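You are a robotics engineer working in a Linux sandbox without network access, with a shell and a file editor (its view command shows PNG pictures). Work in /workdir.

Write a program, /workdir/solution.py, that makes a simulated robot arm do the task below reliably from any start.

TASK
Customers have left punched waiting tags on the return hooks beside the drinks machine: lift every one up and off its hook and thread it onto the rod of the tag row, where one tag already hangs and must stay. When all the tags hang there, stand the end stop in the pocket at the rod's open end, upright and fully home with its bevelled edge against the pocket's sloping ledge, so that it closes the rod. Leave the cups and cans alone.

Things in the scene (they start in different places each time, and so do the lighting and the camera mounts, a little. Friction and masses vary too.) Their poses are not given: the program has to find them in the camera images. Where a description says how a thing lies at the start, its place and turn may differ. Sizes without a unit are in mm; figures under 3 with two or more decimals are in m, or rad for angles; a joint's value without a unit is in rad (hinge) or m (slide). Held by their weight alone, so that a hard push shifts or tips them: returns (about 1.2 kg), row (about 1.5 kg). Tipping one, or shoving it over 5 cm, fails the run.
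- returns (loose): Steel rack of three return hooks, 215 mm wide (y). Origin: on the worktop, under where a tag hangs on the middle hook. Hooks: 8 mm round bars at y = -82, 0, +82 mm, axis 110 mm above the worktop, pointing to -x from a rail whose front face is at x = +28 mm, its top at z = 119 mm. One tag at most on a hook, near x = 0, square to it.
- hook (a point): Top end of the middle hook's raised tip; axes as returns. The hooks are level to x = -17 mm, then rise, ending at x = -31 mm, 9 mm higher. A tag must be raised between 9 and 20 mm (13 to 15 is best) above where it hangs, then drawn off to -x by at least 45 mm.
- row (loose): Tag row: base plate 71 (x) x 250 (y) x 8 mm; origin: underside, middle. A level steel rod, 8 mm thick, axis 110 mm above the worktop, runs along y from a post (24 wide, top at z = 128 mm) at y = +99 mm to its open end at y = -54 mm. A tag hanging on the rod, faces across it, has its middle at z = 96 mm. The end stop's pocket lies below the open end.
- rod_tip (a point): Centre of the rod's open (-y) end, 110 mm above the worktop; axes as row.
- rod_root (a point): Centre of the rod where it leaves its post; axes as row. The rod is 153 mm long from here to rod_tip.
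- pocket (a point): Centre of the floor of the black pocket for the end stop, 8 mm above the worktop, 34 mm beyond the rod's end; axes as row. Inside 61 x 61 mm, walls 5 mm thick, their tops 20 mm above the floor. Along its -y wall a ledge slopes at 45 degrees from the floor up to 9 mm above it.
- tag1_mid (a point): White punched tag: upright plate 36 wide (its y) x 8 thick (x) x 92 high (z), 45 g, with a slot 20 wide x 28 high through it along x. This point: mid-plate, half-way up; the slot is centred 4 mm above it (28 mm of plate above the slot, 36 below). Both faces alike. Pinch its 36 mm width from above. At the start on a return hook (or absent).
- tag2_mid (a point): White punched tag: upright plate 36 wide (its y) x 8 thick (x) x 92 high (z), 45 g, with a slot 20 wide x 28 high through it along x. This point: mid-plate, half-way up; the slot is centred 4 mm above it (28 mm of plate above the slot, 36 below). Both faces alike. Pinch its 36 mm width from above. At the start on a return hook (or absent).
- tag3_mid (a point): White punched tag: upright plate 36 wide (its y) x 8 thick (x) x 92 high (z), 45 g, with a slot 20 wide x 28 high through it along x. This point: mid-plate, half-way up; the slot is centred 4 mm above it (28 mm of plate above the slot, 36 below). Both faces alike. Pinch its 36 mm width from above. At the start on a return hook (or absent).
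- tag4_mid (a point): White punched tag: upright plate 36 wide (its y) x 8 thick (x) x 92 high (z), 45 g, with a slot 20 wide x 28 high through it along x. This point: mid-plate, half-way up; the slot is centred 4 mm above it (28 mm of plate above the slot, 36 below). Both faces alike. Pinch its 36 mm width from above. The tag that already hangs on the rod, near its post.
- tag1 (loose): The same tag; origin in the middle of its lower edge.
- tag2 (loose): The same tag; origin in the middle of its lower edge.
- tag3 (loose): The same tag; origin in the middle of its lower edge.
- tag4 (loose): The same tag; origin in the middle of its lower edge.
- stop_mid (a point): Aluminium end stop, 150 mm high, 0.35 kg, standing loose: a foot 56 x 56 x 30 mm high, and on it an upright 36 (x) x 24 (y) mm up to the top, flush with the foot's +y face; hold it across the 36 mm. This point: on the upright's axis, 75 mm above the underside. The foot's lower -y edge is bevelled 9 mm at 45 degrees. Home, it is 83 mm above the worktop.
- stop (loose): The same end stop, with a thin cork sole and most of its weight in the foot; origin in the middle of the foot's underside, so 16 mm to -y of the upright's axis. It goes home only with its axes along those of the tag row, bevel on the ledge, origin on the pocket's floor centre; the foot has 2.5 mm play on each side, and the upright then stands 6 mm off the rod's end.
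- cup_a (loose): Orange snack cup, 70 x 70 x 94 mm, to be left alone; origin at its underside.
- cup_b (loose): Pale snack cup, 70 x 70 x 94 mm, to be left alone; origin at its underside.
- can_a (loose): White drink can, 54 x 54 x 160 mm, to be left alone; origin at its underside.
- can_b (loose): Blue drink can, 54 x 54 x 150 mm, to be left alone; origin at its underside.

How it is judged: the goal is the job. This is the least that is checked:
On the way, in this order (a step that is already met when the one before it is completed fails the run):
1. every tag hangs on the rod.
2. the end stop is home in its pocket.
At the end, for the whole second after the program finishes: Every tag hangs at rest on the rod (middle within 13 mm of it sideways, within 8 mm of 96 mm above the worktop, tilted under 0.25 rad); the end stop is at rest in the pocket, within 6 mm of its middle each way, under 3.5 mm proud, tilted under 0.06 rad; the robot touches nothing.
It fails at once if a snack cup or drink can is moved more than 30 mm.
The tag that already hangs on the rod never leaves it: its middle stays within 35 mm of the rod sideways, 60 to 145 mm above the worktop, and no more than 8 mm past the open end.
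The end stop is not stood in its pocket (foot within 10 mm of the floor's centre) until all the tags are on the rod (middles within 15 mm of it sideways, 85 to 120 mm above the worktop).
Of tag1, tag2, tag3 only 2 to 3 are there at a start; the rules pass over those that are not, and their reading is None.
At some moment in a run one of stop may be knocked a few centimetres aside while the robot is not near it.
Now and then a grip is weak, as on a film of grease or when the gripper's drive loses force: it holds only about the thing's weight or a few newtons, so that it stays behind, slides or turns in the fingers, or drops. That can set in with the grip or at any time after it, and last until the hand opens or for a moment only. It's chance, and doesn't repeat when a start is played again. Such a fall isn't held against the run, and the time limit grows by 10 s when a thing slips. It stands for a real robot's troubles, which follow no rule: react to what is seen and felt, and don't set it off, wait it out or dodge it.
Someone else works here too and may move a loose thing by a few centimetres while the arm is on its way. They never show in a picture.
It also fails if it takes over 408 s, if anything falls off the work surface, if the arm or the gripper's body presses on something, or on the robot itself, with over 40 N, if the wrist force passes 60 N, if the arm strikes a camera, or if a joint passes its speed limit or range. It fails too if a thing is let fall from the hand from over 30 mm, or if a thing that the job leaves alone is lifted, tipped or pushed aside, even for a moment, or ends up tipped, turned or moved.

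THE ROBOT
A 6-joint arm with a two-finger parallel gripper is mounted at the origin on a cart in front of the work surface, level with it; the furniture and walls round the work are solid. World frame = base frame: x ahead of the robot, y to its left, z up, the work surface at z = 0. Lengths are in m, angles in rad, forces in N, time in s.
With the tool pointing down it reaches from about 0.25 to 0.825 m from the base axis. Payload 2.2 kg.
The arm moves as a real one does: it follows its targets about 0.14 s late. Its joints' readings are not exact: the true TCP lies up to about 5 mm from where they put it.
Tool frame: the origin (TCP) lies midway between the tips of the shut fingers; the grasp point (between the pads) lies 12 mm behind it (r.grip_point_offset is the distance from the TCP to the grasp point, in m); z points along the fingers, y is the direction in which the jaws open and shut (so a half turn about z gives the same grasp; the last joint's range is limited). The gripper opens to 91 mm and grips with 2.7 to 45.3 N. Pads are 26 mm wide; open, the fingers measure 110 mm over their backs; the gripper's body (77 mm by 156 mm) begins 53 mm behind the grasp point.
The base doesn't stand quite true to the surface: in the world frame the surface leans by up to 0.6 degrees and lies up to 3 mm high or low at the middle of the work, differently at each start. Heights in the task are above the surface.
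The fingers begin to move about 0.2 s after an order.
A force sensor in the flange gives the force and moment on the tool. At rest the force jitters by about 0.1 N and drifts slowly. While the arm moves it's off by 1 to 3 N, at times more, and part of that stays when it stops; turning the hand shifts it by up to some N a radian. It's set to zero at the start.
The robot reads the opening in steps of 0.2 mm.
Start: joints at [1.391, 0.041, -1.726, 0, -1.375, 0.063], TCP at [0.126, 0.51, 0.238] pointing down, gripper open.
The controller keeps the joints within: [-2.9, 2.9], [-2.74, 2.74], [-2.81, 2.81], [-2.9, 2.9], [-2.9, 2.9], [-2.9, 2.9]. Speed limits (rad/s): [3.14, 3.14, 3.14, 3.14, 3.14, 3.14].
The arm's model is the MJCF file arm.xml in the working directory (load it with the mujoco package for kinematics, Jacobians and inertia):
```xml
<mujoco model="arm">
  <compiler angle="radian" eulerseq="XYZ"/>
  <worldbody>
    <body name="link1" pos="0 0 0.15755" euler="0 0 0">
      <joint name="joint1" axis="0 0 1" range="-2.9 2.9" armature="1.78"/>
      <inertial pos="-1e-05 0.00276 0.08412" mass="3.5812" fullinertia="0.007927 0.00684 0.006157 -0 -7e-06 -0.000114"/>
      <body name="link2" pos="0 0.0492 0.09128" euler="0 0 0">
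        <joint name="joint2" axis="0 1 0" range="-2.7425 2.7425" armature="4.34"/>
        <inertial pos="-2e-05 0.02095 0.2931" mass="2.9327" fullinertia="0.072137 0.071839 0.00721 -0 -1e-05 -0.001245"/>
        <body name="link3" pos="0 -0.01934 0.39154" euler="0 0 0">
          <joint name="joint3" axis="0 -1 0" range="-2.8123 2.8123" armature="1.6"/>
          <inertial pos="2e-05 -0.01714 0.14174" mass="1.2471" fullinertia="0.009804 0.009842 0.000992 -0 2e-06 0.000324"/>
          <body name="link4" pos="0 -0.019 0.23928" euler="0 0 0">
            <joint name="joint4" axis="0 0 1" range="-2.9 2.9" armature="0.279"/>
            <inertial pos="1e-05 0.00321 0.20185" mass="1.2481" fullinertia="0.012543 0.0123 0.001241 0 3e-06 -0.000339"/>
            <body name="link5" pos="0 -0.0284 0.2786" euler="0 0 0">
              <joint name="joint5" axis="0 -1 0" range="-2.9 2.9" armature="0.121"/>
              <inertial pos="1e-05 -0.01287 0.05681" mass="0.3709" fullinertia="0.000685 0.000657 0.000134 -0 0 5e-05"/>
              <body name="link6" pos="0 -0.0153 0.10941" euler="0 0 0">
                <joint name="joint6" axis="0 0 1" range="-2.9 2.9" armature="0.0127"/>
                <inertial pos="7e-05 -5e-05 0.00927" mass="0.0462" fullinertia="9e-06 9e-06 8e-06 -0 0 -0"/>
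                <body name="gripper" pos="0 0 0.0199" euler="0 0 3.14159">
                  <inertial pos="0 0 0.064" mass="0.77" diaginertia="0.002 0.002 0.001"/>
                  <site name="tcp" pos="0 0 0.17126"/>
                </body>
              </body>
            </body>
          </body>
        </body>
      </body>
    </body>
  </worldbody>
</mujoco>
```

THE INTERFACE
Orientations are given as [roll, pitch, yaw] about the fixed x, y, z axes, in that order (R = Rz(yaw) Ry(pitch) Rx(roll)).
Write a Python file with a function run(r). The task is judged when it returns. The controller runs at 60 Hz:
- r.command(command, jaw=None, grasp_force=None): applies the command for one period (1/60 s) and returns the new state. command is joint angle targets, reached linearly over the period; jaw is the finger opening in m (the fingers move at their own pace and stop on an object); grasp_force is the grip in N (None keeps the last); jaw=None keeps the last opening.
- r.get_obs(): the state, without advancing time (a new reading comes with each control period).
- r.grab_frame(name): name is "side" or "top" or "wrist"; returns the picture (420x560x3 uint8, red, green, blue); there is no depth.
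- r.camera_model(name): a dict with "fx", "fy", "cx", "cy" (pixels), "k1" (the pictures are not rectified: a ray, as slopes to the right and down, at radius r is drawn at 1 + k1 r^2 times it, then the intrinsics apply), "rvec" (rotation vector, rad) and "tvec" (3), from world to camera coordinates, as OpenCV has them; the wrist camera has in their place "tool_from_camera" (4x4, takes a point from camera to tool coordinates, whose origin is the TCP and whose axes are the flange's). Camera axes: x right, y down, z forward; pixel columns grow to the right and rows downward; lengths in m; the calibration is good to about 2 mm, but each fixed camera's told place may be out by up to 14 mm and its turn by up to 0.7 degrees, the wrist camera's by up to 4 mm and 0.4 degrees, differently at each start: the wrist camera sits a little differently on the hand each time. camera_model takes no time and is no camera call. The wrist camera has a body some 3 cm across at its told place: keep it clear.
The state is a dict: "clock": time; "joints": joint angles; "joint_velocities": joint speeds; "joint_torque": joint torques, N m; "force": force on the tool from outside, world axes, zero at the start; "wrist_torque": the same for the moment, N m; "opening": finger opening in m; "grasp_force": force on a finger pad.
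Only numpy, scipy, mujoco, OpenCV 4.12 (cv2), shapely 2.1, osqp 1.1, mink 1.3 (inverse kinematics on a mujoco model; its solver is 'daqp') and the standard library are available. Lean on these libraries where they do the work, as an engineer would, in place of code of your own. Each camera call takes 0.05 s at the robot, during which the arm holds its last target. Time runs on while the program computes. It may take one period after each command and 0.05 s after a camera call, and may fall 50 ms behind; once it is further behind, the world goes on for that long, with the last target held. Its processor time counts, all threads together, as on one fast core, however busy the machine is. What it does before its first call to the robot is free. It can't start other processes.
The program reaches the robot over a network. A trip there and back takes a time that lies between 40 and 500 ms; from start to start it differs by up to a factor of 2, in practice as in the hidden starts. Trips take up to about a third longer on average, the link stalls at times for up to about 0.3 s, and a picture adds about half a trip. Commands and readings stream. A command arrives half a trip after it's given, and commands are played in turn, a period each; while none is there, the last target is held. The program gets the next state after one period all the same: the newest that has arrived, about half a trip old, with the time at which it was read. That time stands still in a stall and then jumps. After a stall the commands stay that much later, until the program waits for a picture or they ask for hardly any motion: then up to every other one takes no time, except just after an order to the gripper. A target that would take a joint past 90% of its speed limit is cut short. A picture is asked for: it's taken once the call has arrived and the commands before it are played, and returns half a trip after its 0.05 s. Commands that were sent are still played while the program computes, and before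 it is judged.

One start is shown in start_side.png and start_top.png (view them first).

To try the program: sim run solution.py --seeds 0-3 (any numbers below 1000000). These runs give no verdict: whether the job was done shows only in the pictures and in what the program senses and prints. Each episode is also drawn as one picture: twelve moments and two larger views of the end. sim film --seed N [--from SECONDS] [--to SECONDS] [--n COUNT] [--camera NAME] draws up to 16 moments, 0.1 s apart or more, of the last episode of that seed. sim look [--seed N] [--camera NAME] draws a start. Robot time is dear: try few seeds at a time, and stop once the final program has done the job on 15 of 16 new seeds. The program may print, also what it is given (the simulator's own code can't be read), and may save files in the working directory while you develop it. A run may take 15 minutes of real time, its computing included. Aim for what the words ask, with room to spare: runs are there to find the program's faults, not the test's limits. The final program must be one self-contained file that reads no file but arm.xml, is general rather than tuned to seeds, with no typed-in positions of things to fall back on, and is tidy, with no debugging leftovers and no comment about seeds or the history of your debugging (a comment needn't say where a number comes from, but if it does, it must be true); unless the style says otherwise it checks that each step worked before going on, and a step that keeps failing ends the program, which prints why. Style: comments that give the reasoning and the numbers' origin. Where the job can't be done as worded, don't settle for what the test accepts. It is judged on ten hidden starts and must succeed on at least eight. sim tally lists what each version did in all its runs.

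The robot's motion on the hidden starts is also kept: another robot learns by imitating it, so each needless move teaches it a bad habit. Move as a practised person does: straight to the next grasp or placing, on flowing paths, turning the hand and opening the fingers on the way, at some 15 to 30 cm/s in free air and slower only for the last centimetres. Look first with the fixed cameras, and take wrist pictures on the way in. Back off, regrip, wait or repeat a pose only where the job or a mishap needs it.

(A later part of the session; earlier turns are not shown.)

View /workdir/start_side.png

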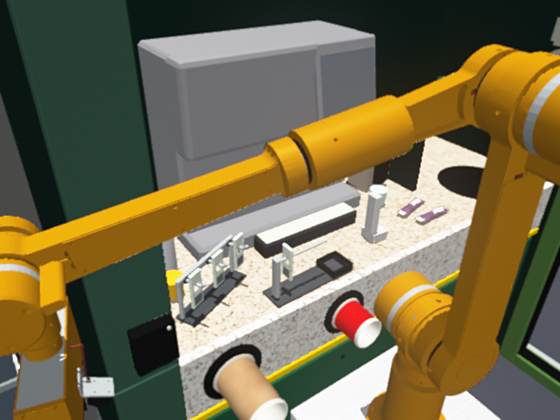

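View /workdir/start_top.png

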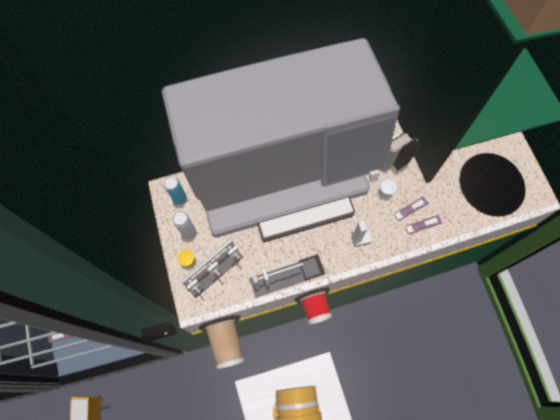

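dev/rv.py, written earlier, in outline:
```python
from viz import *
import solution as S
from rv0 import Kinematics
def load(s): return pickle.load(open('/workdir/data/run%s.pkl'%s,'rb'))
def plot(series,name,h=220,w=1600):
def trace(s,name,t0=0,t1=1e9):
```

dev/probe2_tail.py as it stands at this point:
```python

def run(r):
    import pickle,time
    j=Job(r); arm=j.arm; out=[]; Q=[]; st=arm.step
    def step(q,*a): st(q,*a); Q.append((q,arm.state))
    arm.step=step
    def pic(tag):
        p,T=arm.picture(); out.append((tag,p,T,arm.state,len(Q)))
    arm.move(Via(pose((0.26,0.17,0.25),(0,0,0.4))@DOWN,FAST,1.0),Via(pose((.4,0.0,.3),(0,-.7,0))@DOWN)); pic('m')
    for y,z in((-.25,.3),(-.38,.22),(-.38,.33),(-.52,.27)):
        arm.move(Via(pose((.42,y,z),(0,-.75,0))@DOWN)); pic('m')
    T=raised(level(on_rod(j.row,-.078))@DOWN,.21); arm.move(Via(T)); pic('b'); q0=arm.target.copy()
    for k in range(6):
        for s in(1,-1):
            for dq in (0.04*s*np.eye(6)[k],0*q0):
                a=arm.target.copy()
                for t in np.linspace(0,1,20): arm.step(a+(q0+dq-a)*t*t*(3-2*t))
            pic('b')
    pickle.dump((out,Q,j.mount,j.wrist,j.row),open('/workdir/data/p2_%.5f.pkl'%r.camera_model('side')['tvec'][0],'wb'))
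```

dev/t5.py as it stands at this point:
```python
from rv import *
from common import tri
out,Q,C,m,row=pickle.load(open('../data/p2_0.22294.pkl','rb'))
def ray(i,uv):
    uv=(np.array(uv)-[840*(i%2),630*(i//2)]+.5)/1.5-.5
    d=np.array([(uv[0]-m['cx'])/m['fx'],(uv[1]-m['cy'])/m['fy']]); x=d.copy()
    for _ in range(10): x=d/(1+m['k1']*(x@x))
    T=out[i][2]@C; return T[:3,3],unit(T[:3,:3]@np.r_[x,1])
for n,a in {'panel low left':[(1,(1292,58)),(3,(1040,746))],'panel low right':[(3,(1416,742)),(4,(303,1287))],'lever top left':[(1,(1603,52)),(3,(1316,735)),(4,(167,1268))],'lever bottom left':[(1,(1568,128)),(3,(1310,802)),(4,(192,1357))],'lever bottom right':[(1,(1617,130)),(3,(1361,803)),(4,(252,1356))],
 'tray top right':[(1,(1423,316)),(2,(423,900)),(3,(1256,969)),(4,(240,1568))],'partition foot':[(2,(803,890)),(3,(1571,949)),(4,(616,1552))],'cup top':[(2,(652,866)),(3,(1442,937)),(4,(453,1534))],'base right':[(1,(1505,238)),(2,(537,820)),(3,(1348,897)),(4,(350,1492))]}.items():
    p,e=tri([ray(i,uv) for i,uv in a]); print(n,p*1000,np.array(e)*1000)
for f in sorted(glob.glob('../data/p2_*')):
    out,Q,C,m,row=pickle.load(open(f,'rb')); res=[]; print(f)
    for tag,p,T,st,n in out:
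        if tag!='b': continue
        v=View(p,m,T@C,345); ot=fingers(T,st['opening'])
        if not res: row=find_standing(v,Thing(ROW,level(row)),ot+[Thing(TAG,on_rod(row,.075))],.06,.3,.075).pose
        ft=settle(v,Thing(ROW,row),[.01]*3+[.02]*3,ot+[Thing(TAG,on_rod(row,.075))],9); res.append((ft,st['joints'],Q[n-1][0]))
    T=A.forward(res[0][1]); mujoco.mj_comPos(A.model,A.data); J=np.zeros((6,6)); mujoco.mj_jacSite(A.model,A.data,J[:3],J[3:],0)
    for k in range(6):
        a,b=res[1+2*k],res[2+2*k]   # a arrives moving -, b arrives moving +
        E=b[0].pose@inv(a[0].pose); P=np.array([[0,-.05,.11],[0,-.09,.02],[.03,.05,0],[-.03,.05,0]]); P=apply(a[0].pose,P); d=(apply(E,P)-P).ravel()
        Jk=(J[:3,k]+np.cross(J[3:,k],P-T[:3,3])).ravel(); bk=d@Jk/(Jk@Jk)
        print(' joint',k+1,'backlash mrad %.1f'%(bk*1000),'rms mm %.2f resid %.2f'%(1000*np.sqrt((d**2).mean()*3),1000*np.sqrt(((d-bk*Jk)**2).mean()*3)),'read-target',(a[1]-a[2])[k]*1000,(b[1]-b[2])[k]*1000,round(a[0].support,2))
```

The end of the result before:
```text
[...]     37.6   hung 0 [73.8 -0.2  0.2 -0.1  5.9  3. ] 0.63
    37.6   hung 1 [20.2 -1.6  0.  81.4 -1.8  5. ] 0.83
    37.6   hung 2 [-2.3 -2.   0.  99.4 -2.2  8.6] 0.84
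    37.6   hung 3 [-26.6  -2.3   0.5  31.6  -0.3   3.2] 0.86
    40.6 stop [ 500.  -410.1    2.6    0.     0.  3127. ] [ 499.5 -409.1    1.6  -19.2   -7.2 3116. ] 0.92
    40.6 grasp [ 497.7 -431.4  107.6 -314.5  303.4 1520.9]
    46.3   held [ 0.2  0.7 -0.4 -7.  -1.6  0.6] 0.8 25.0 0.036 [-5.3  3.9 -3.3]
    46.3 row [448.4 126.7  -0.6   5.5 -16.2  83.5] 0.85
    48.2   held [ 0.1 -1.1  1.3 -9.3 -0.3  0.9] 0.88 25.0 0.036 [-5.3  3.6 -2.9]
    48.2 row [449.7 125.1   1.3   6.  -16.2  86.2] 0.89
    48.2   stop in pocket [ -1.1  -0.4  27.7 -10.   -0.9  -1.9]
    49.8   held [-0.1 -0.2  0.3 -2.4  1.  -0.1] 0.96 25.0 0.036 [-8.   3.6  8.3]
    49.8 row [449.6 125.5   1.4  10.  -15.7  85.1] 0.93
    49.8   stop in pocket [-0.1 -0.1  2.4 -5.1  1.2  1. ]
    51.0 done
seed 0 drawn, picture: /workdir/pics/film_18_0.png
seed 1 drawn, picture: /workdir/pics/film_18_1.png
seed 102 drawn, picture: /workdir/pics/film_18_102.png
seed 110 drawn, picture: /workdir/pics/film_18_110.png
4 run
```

```bash
cd /workdir/dev; python -c "
from rv import *
sheet(0,'../pics/a.png',[13,14,15,16],1.8,2); sheet(1,'../pics/b.png',[8,10,11,12],1.8,2); trace(102,'../pics/c.png',15)
for l in load(102)[0][-200::5]: print(round(l[2]['clock'],2),l[1],round(l[2]['opening'],4),round(l[2]['grasp_force'],1),l[2]['force'])
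"; cd ..; sim film --seed 102 --from 16.8 --to 19.4 --n 12 --camera wrist
```

View /workdir/pics/a.png

View /workdir/pics/b.png

```text
15.32 None 0.0761 0.0 [0.19 0.28 0.38]
15.41 None 0.0761 0.0 [0.55 0.36 0.33]
15.82 None 0.0761 0.0 [ 0.25 -0.26  0.23]
15.93 None 0.0761 0.0 [0.52 0.11 0.49]
16.01 None 0.0761 0.0 [0.41 0.19 0.25]
16.09 None 0.0761 0.0 [ 0.54 -0.06  0.39]
16.18 None 0.0761 0.0 [ 0.08 -0.22  0.57]
16.22 None 0.0761 0.0 [0.06 0.25 0.38]
16.33 None 0.0761 0.0 [-0.31  0.2   1.99]
16.43 None 0.0761 0.0 [1.09 0.05 0.66]
16.48 None 0.0761 0.0 [0.38 0.32 1.1 ]
16.59 None 0.0761 0.0 [ 1.13  0.63 -0.03]
16.66 None 0.0761 0.0 [0.58 0.76 0.22]
16.76 None 0.0761 0.0 [ 0.41  0.57 -0.68]
16.84 None 0.0758 0.0 [-0.09  0.05 -0.04]
16.93 None 0.0698 0.0 [ 0.45  0.13 -0.21]
17.01 None 0.0612 0.0 [ 0.71 -0.41  0.15]
17.08 None 0.053 1.0 [0.37 0.81 1.63]
17.18 None 0.047 14.5 [ 1.03  0.12 14.47]
17.26 None 0.047 14.5 [ 0.86  0.41 14.81]
17.34 None 0.047 14.5 [ 0.96  0.72 14.71]
17.43 None 0.047 14.5 [ 0.83  0.86 14.74]
17.51 None 0.047 14.5 [ 1.03  0.65 14.94]
17.59 None 0.047 14.5 [ 0.75  0.7  14.97]
17.68 None 0.047 14.5 [ 0.77  0.63 15.04]
17.75 None 0.047 14.5 [ 0.99  0.71 14.68]
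17.83 None 0.047 14.5 [ 0.89  0.52 14.67]
17.93 None 0.047 14.5 [ 0.83  0.67 14.75]
18.01 None 0.047 14.5 [ 0.75  0.71 14.87]
18.07 None 0.047 14.5 [ 0.92  0.52 14.84]
18.18 None 0.047 14.5 [ 0.73  0.62 14.87]
18.26 None 0.047 14.5 [ 0.85  0.61 14.75]
18.34 None 0.047 14.5 [ 0.85  0.59 14.77]
18.42 None 0.047 14.5 [ 0.8   0.55 14.87]
18.51 None 0.047 14.5 [ 0.79  0.45 14.76]
18.59 0.076 0.047 14.5 [ 0.79  0.62 15.02]
18.67 None 0.047 14.5 [ 0.71  0.79 14.85]
18.76 None 0.047 14.5 [ 0.74  0.74 14.82]
18.83 None 0.047 14.5 [ 0.77  0.64 14.57]
18.92 None 0.047 14.5 [ 0.88  0.58 14.79]
picture: /workdir/pics/part_2_102.png
```

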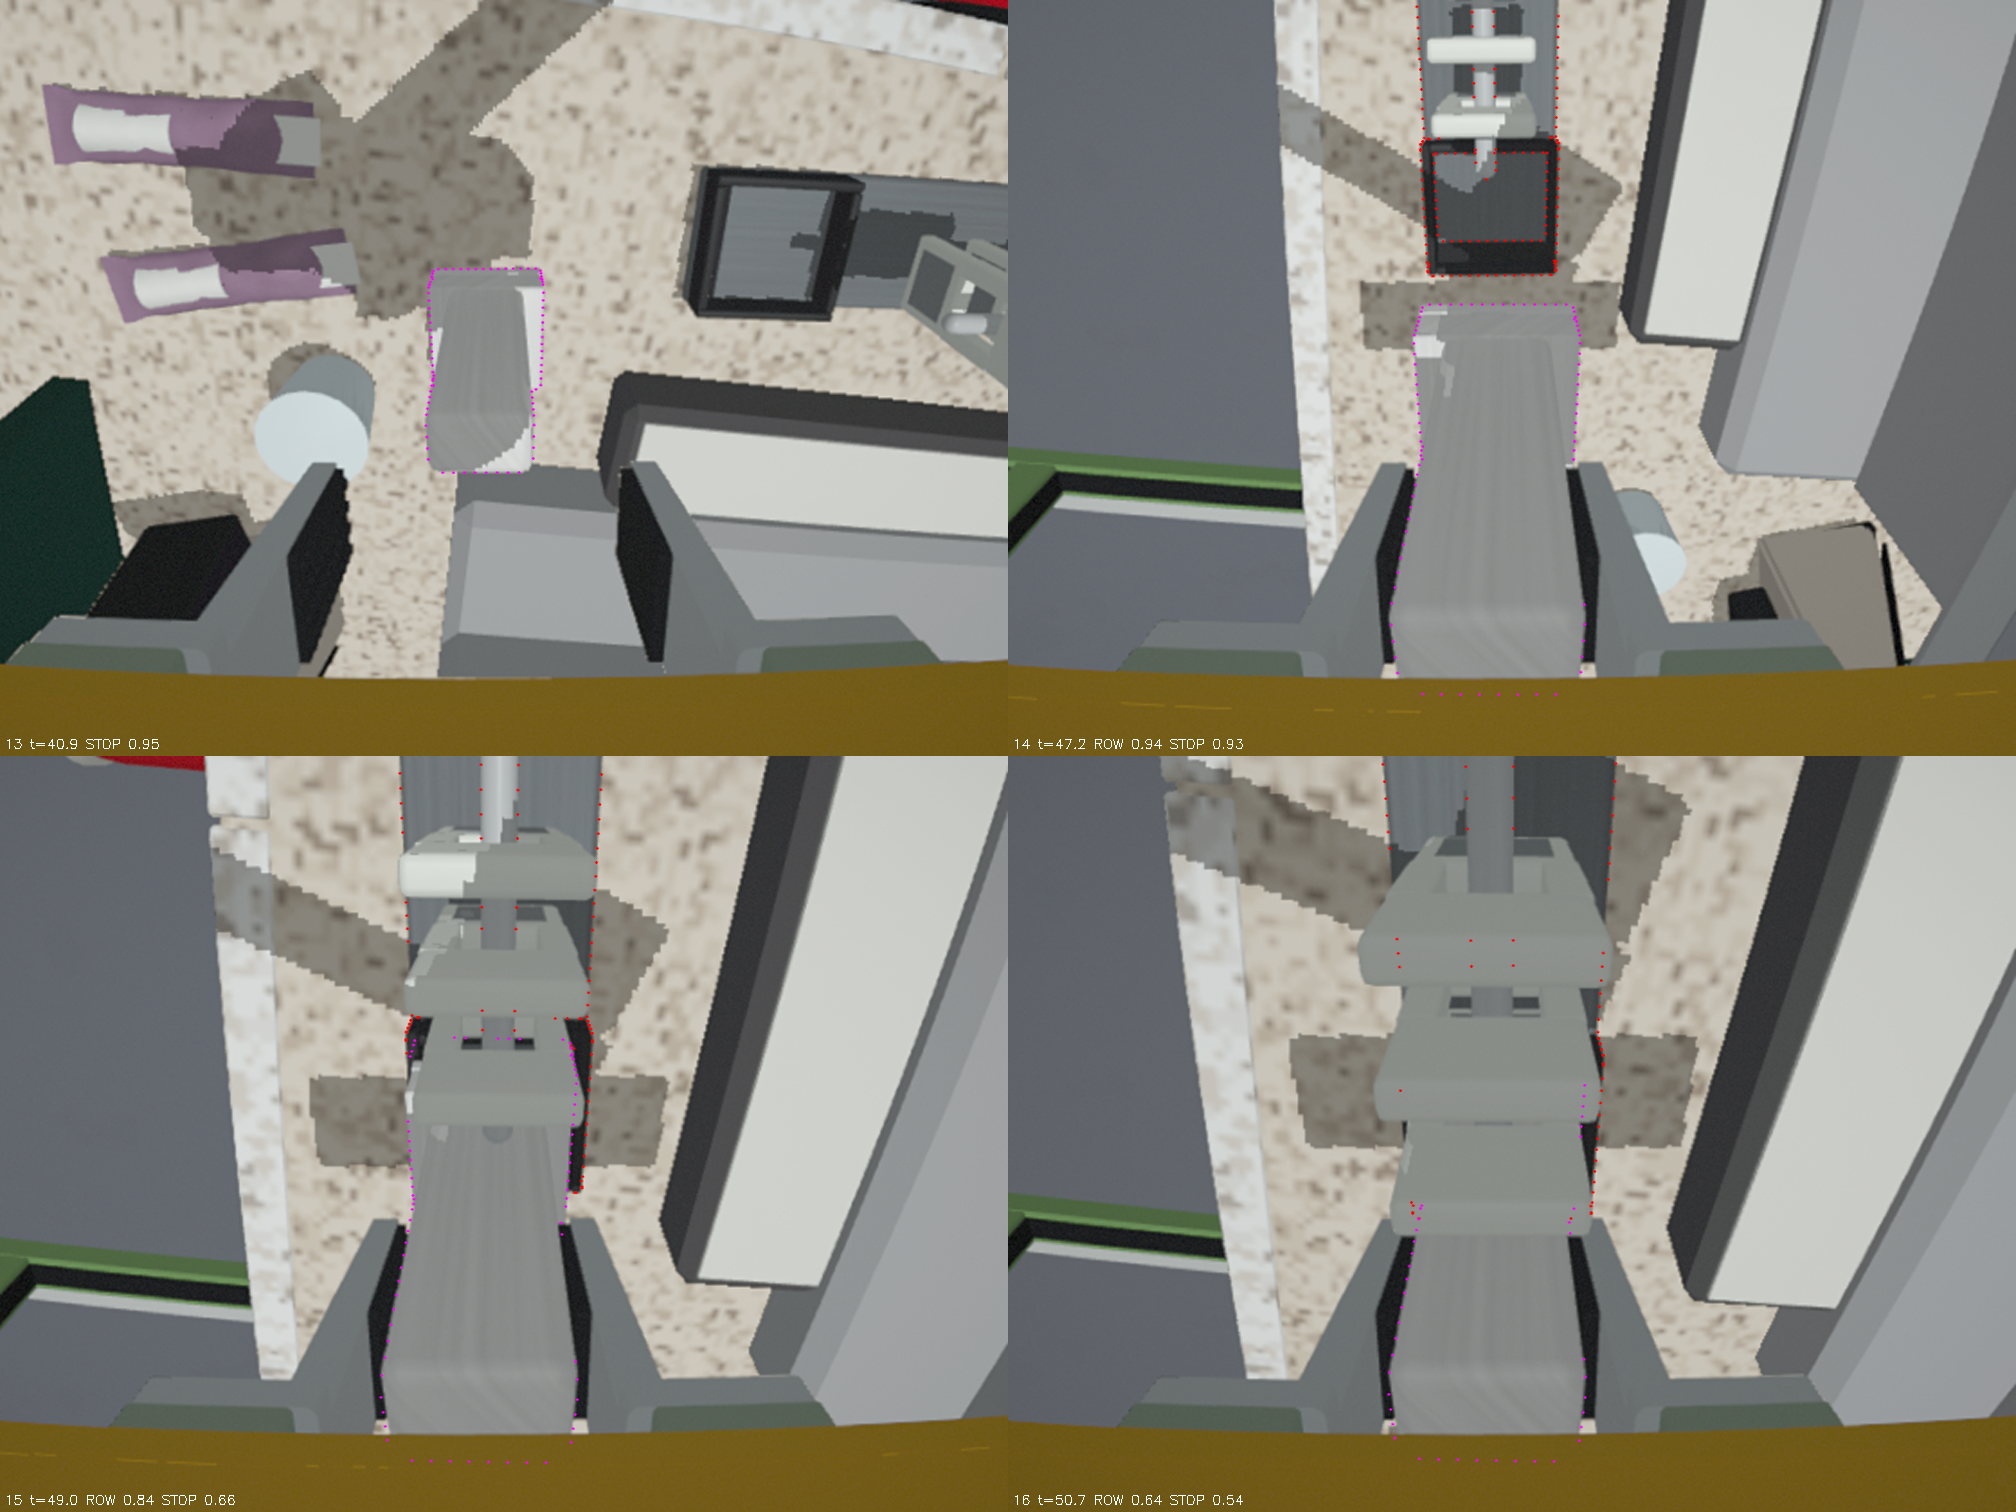

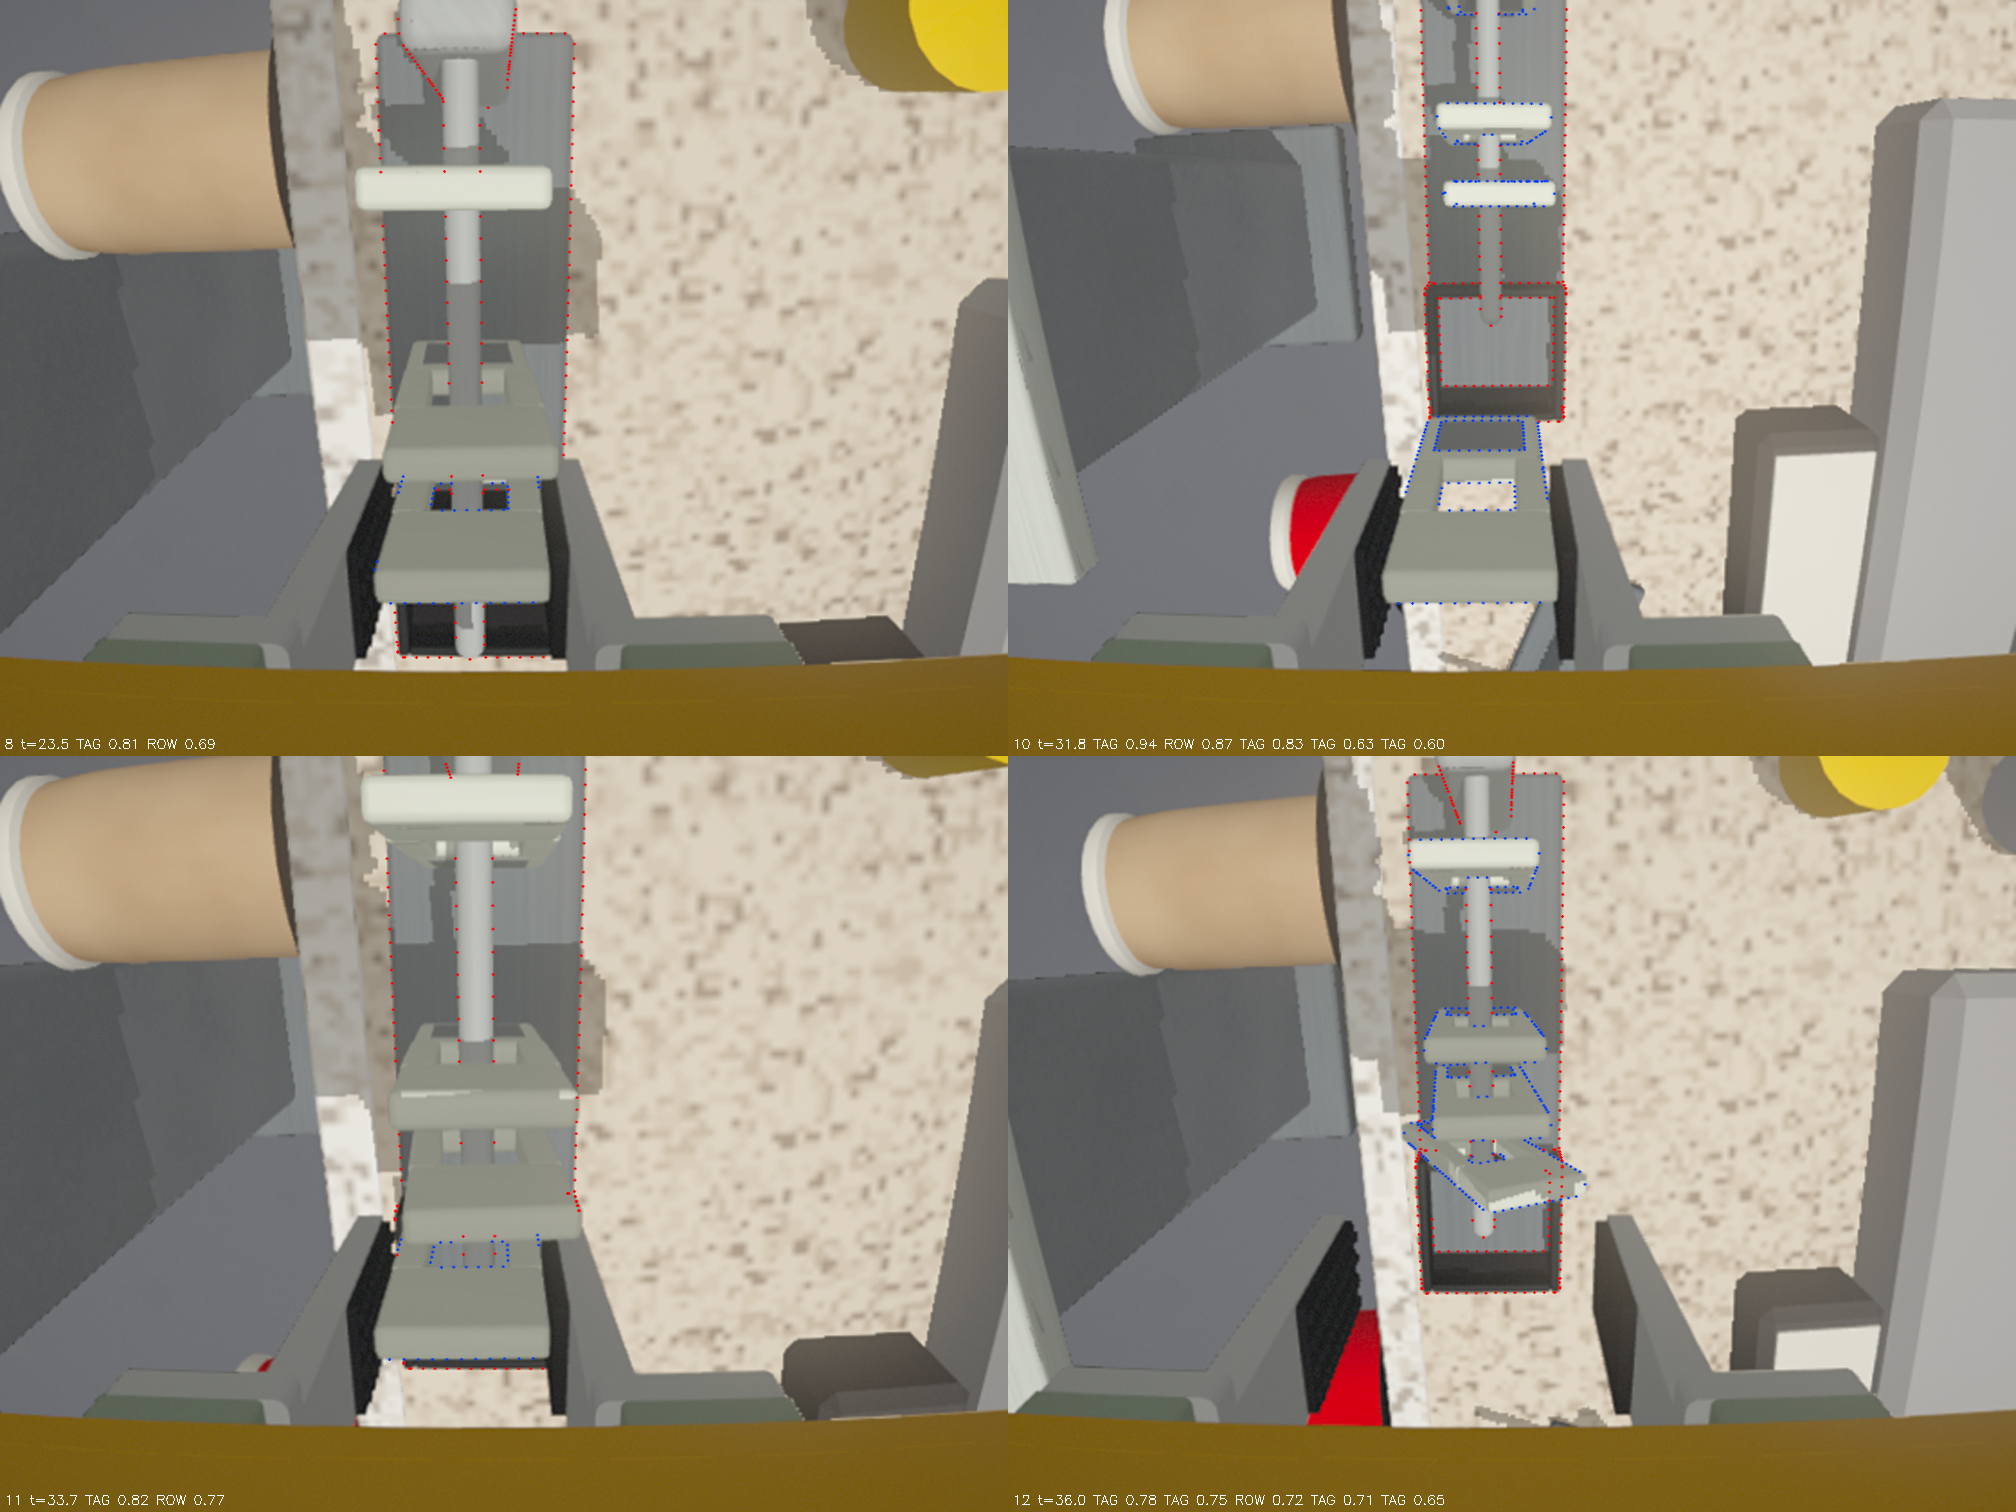

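View /workdir/pics/part_2_102.png

```bash
cd /workdir/dev; cat > probe2_tail.py <<'E'

def run(r):
    import pickle,time
    j=Job(r); arm=j.arm; out=[]; Q=[]; st=arm.step
    def step(q,*a): st(q,*a); Q.append((q,arm.state))
    arm.step=step
    def pic(tag):
        arm.wait(.5); p,T=arm.picture(); out.append((tag,p,T,arm.state,len(Q)))
    j.travel(at_height(level(j.rod_frame(-.078))@DOWN,.21)); pic('b'); q0=arm.target.copy()
    for k in range(6):
        for s in(1,-1):
            for dq in (0.03*s*np.eye(6)[k],0*q0):
                a=arm.target.copy()
                for t in np.linspace(0,1,20): arm.step(a+(q0+dq-a)*t*t*(3-2*t))
            pic('b')
    pickle.dump((out,Q,j.mount,j.wrist,j.row),open('/workdir/data/p2_%.5f.pkl'%r.camera_model('side')['tvec'][0],'wb'))
E
cat ../solution.py probe2_tail.py > probe2.py; cd ..; sim run dev/probe2.py --seeds 0-1; cd dev; python - <<'E'
s=open('t5.py').read(); s='from rv import *\non_rod=lambda row,y:row@shift(0,y,.114)@about_z(np.pi/2)\n'+s[s.index('for f in sorted'):]; open('t5.py','w').write(s)
E
python t5.py; python -c "
from rv import *
log,pics,_=load(1); n=pics[11][4]
for l in log[n-12:n+70:3]: print(round(l[2]['clock'],2),A.forward(l[0])[:3,3]*1000,A.forward(l[2]['joints'])[:3,3]*1000,l[2]['force'],l[2]['opening'])"
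```

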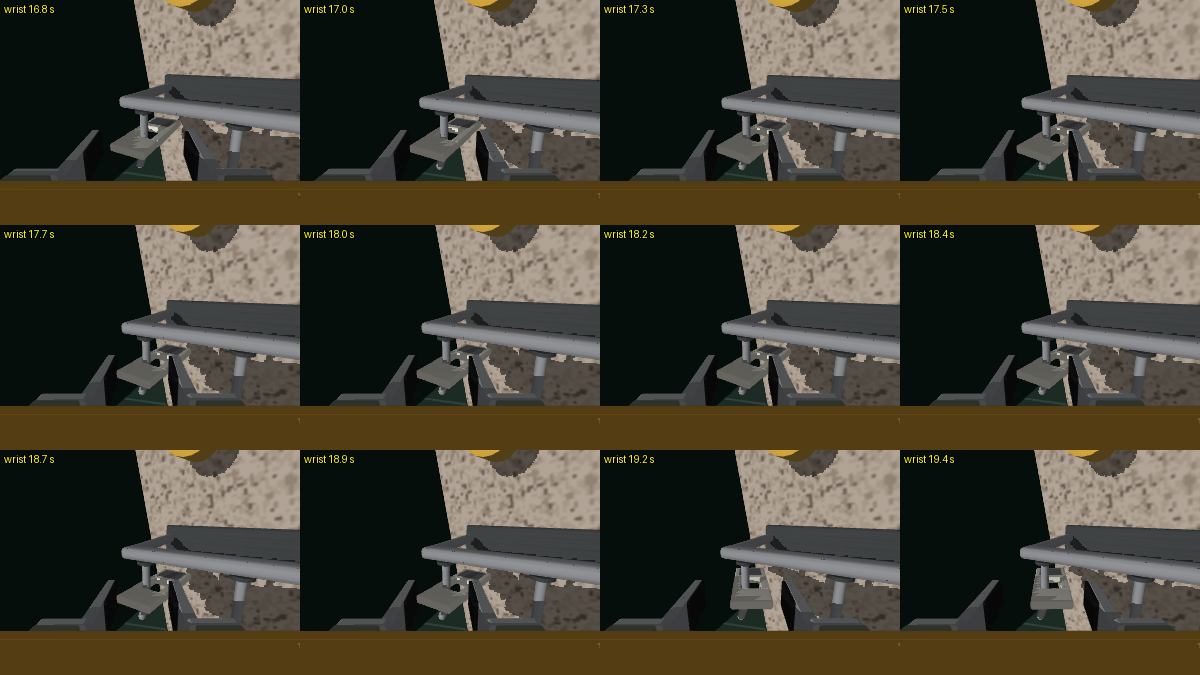

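```text
seed 0: ran (30.77 s, 0.31 s of it while the program computed)
  peaks (forces smoothed over 0.04 s; joint_speed as a share of its limit): {'wrist_N': 0.95, 'joint_speed': 0.45}
seed 1: ran (28.8 s, 0.3 s of it while the program computed)
  peaks (forces smoothed over 0.04 s; joint_speed as a share of its limit): {'wrist_N': 0.72, 'joint_speed': 0.62}
seed 0 drawn, picture: /workdir/pics/film_20_0.png
seed 1 drawn, picture: /workdir/pics/film_20_1.png
2 run
../data/p2_0.21869.pkl
 joint 1 backlash mrad 0.0 rms mm 0.02 resid 0.02 read-target -0.009325005667110142 0.000705495125083444 0.83
 joint 2 backlash mrad 0.3 rms mm 0.23 resid 0.16 read-target 0.03860476552186576 -0.02713704425527652 0.83
 joint 3 backlash mrad 0.2 rms mm 0.18 resid 0.04 read-target 0.06000128336092203 -0.06761001145250134 0.83
 joint 4 backlash mrad 0.1 rms mm 0.06 resid 0.05 read-target 0.06067200922914322 -0.056802828678150785 0.83
 joint 5 backlash mrad 0.2 rms mm 0.17 resid 0.15 read-target 0.06730387282938288 -0.07587246051898866 0.83
 joint 6 backlash mrad 0.2 rms mm 0.10 resid 0.10 read-target 0.03435973369847467 -0.022107366826285002 0.84
../data/p2_0.22294.pkl
 joint 1 backlash mrad 0.1 rms mm 0.14 resid 0.11 read-target 0.007139937738154245 -0.007427722794828284 0.96
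 joint 2 backlash mrad 0.3 rms mm 0.21 resid 0.09 read-target 0.03421594460975563 -0.027479378615358208 0.96
 joint 3 backlash mrad 0.1 rms mm 0.18 resid 0.15 read-target 0.058878841045384434 -0.06731062241005503 0.96
 joint 4 backlash mrad 0.2 rms mm 0.20 resid 0.17 read-target 0.07393678706325035 -0.05816956485987435 0.97
 joint 5 backlash mrad 0.3 rms mm 0.18 resid 0.09 read-target 0.14323664765591992 -0.15399548554095865 0.96
 joint 6 backlash mrad -0.6 rms mm 0.22 resid 0.21 read-target 0.03811738529169162 -0.04448650176858138 0.96
33.07 [435.66  48.6  119.51] [434.99  17.81 120.59] [0.33 0.61 0.05] 0.03576
33.11 [435.66  48.6  119.51] [434.99  22.58 120.04] [ 0.43  0.04 -0.98] 0.03576
33.16 [435.66  48.6  119.51] [434.7   28.42 119.42] [0.49 0.89 0.74] 0.03576
33.22 [435.66  48.6  119.51] [434.08  35.16 118.6 ] [0.61 0.48 0.2 ] 0.03576
33.68 [435.66  48.6  119.5 ] [434.84  48.53 118.79] [ 0.48  0.37 -0.46] 0.03576
33.76 [435.72  48.61 119.21] [435.13  48.6  119.06] [ 0.5   0.59 -0.81] 0.03576
33.8 [435.94  48.63 118.13] [435.24  48.62 119.16] [ 0.62  0.55 -0.55] 0.03576
33.84 [436.33  48.67 116.2 ] [435.34  48.63 119.25] [ 0.32  0.89 -0.64] 0.03576
33.91 [436.8   48.71 113.85] [435.44  48.66 119.34] [ 0.29  0.52 -0.62] 0.03576
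33.96 [437.18  48.75 111.98] [435.5   48.67 119.39] [ 0.49  0.5  -0.79] 0.03576
34.0 [437.39  48.77 110.97] [435.54  48.67 119.44] [ 0.62  0.41 -0.64] 0.03576
34.05 [437.44  48.77 110.72] [435.56  48.68 119.45] [ 0.57  0.3  -0.76] 0.03576
34.09 [437.44  48.77 110.72] [435.68  48.7  119.39] [ 0.28  0.36 -0.47] 0.03576
34.14 [437.44  48.77 110.72] [436.45  48.86 119.05] [ 0.59  0.65 -0.55] 0.03576
34.2 [437.44  48.77 110.72] [437.76  48.81 118.26] [ 0.13  0.49 -0.02] 0.03576
34.25 [437.44  48.77 110.72] [438.87  49.4  117.16] [0.39 0.27 0.42] 0.03576
34.3 [437.44  48.77 110.72] [439.83  49.88 116.03] [ 0.17  0.14 -0.  ] 0.03576
34.34 [437.44  48.77 110.72] [440.48  49.94 115.32] [ 0.15 -0.02 -0.13] 0.03576
34.38 [437.44  48.77 110.72] [440.85  49.86 114.94] [0.14 0.01 0.02] 0.03576
34.42 [437.44  48.77 110.72] [441.11  49.7  114.51] [0.49 0.36 0.13] 0.03576
34.5 [437.44  48.77 110.72] [440.27  49.39 113.4 ] [0.87 0.46 0.04] 0.03576
34.56 [437.44  48.77 110.72] [439.47  49.19 112.59] [0.69 0.89 0.46] 0.03624
34.61 [437.44  48.77 110.78] [438.98  49.06 112.11] [0.51 0.64 0.82] 0.0396
34.63 [437.43  48.76 111.63] [438.8   49.02 111.93] [0.56 0.88 1.34] 0.042
34.68 [437.41  48.73 114.13] [438.5   48.94 111.63] [0.66 0.68 0.64] 0.04704
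34.75 [437.38  48.68 118.76] [438.18  48.87 111.34] [0.64 0.51 0.23] 0.054
34.8 [437.34  48.6  125.58] [438.01  48.83 111.18] [1.06 0.34 0.33] 0.05664
34.84 [437.28  48.51 134.25] [437.9   48.8  111.08] [1.02 0.42 0.42] 0.05736
```

```bash
cd /workdir/dev; cat > t12.py <<'E'
from rv import *
from scipy.optimize import least_squares
from scipy.signal import lfilter
dt=1/240
def sim(U,p,s0):
    # U: (n,6) targets at 60 Hz; returns q at 240 Hz
    tau,delta,Ti,td=p[0],p[1:7]*1e-3,p[7:13],p[13:19]
    t=np.arange(len(U)*4)*dt; y=np.column_stack([np.interp(t,np.arange(len(U))/60,u) for u in U.T])-U[0]; a=np.exp(-dt/tau)
    for _ in range(2): y=lfilter([1-a],[1,-a],y,axis=0)
    v=np.gradient(y,dt,axis=0); q=np.zeros(6); I=np.zeros(6); out=np.zeros_like(y)
    for i in range(len(y)):
        e=y[i]-q; I+=e*dt/Ti; f=e+I+td*v[i]; q=q+dt/(td+dt)*(f-np.clip(f,-delta,delta)); out[i]=q
    return out+U[0]
def build(log,marks):
    # rebuild the played stream: per stretch between pictures, commands run at 60 Hz from an unknown start
    segs=[]
    for a,b in zip(marks[:-1],marks[1:]):
        t=np.array([l[-1]['clock'] for l in log[a:b]]); segs.append((np.array([l[0] for l in log[a:b]]),t,np.array([l[-1]['joints'] for l in log[a:b]])))
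    return segs
if __name__=='__main__':
  S_=[]
  for f in sorted(glob.glob('../data/p2_*')):
    out,Q,C,m,row=pickle.load(open(f,'rb')); segs=build(Q,[o[4] for o in out]); ser=[]
    for k in range(6):
      U,t,r=segs[2*k+1]; ts=np.arange(len(U)*4)*dt; y=np.interp(ts,np.arange(len(U))/60,U[:,k])-U[0,k]; a=np.exp(-dt/.07)
      for _ in range(2): y=lfilter([1-a],[1,-a],y)
      tq=np.array([s['joint_torque'][k] for _,s in Q[out[2*k+1][4]:out[2*k+2][4]]])
      ser.append(('j%d'%(k+1),t-t[0],np.c_[(r[:,k]-U[0,k])*1000,np.interp(t-t[0]-.29,ts,y)*1000,(tq-tq[0])*5]))
    S_.append(ser)
  plot(S_[0],'../pics/a.png',h=250,w=800); plot(S_[1],'../pics/b.png',h=250,w=800); cv2.imwrite('../pics/a.png',np.hstack([cv2.imread('../pics/a.png'),cv2.imread('../pics/b.png')]))
E
python t12.py
```

View /workdir/pics/a.png

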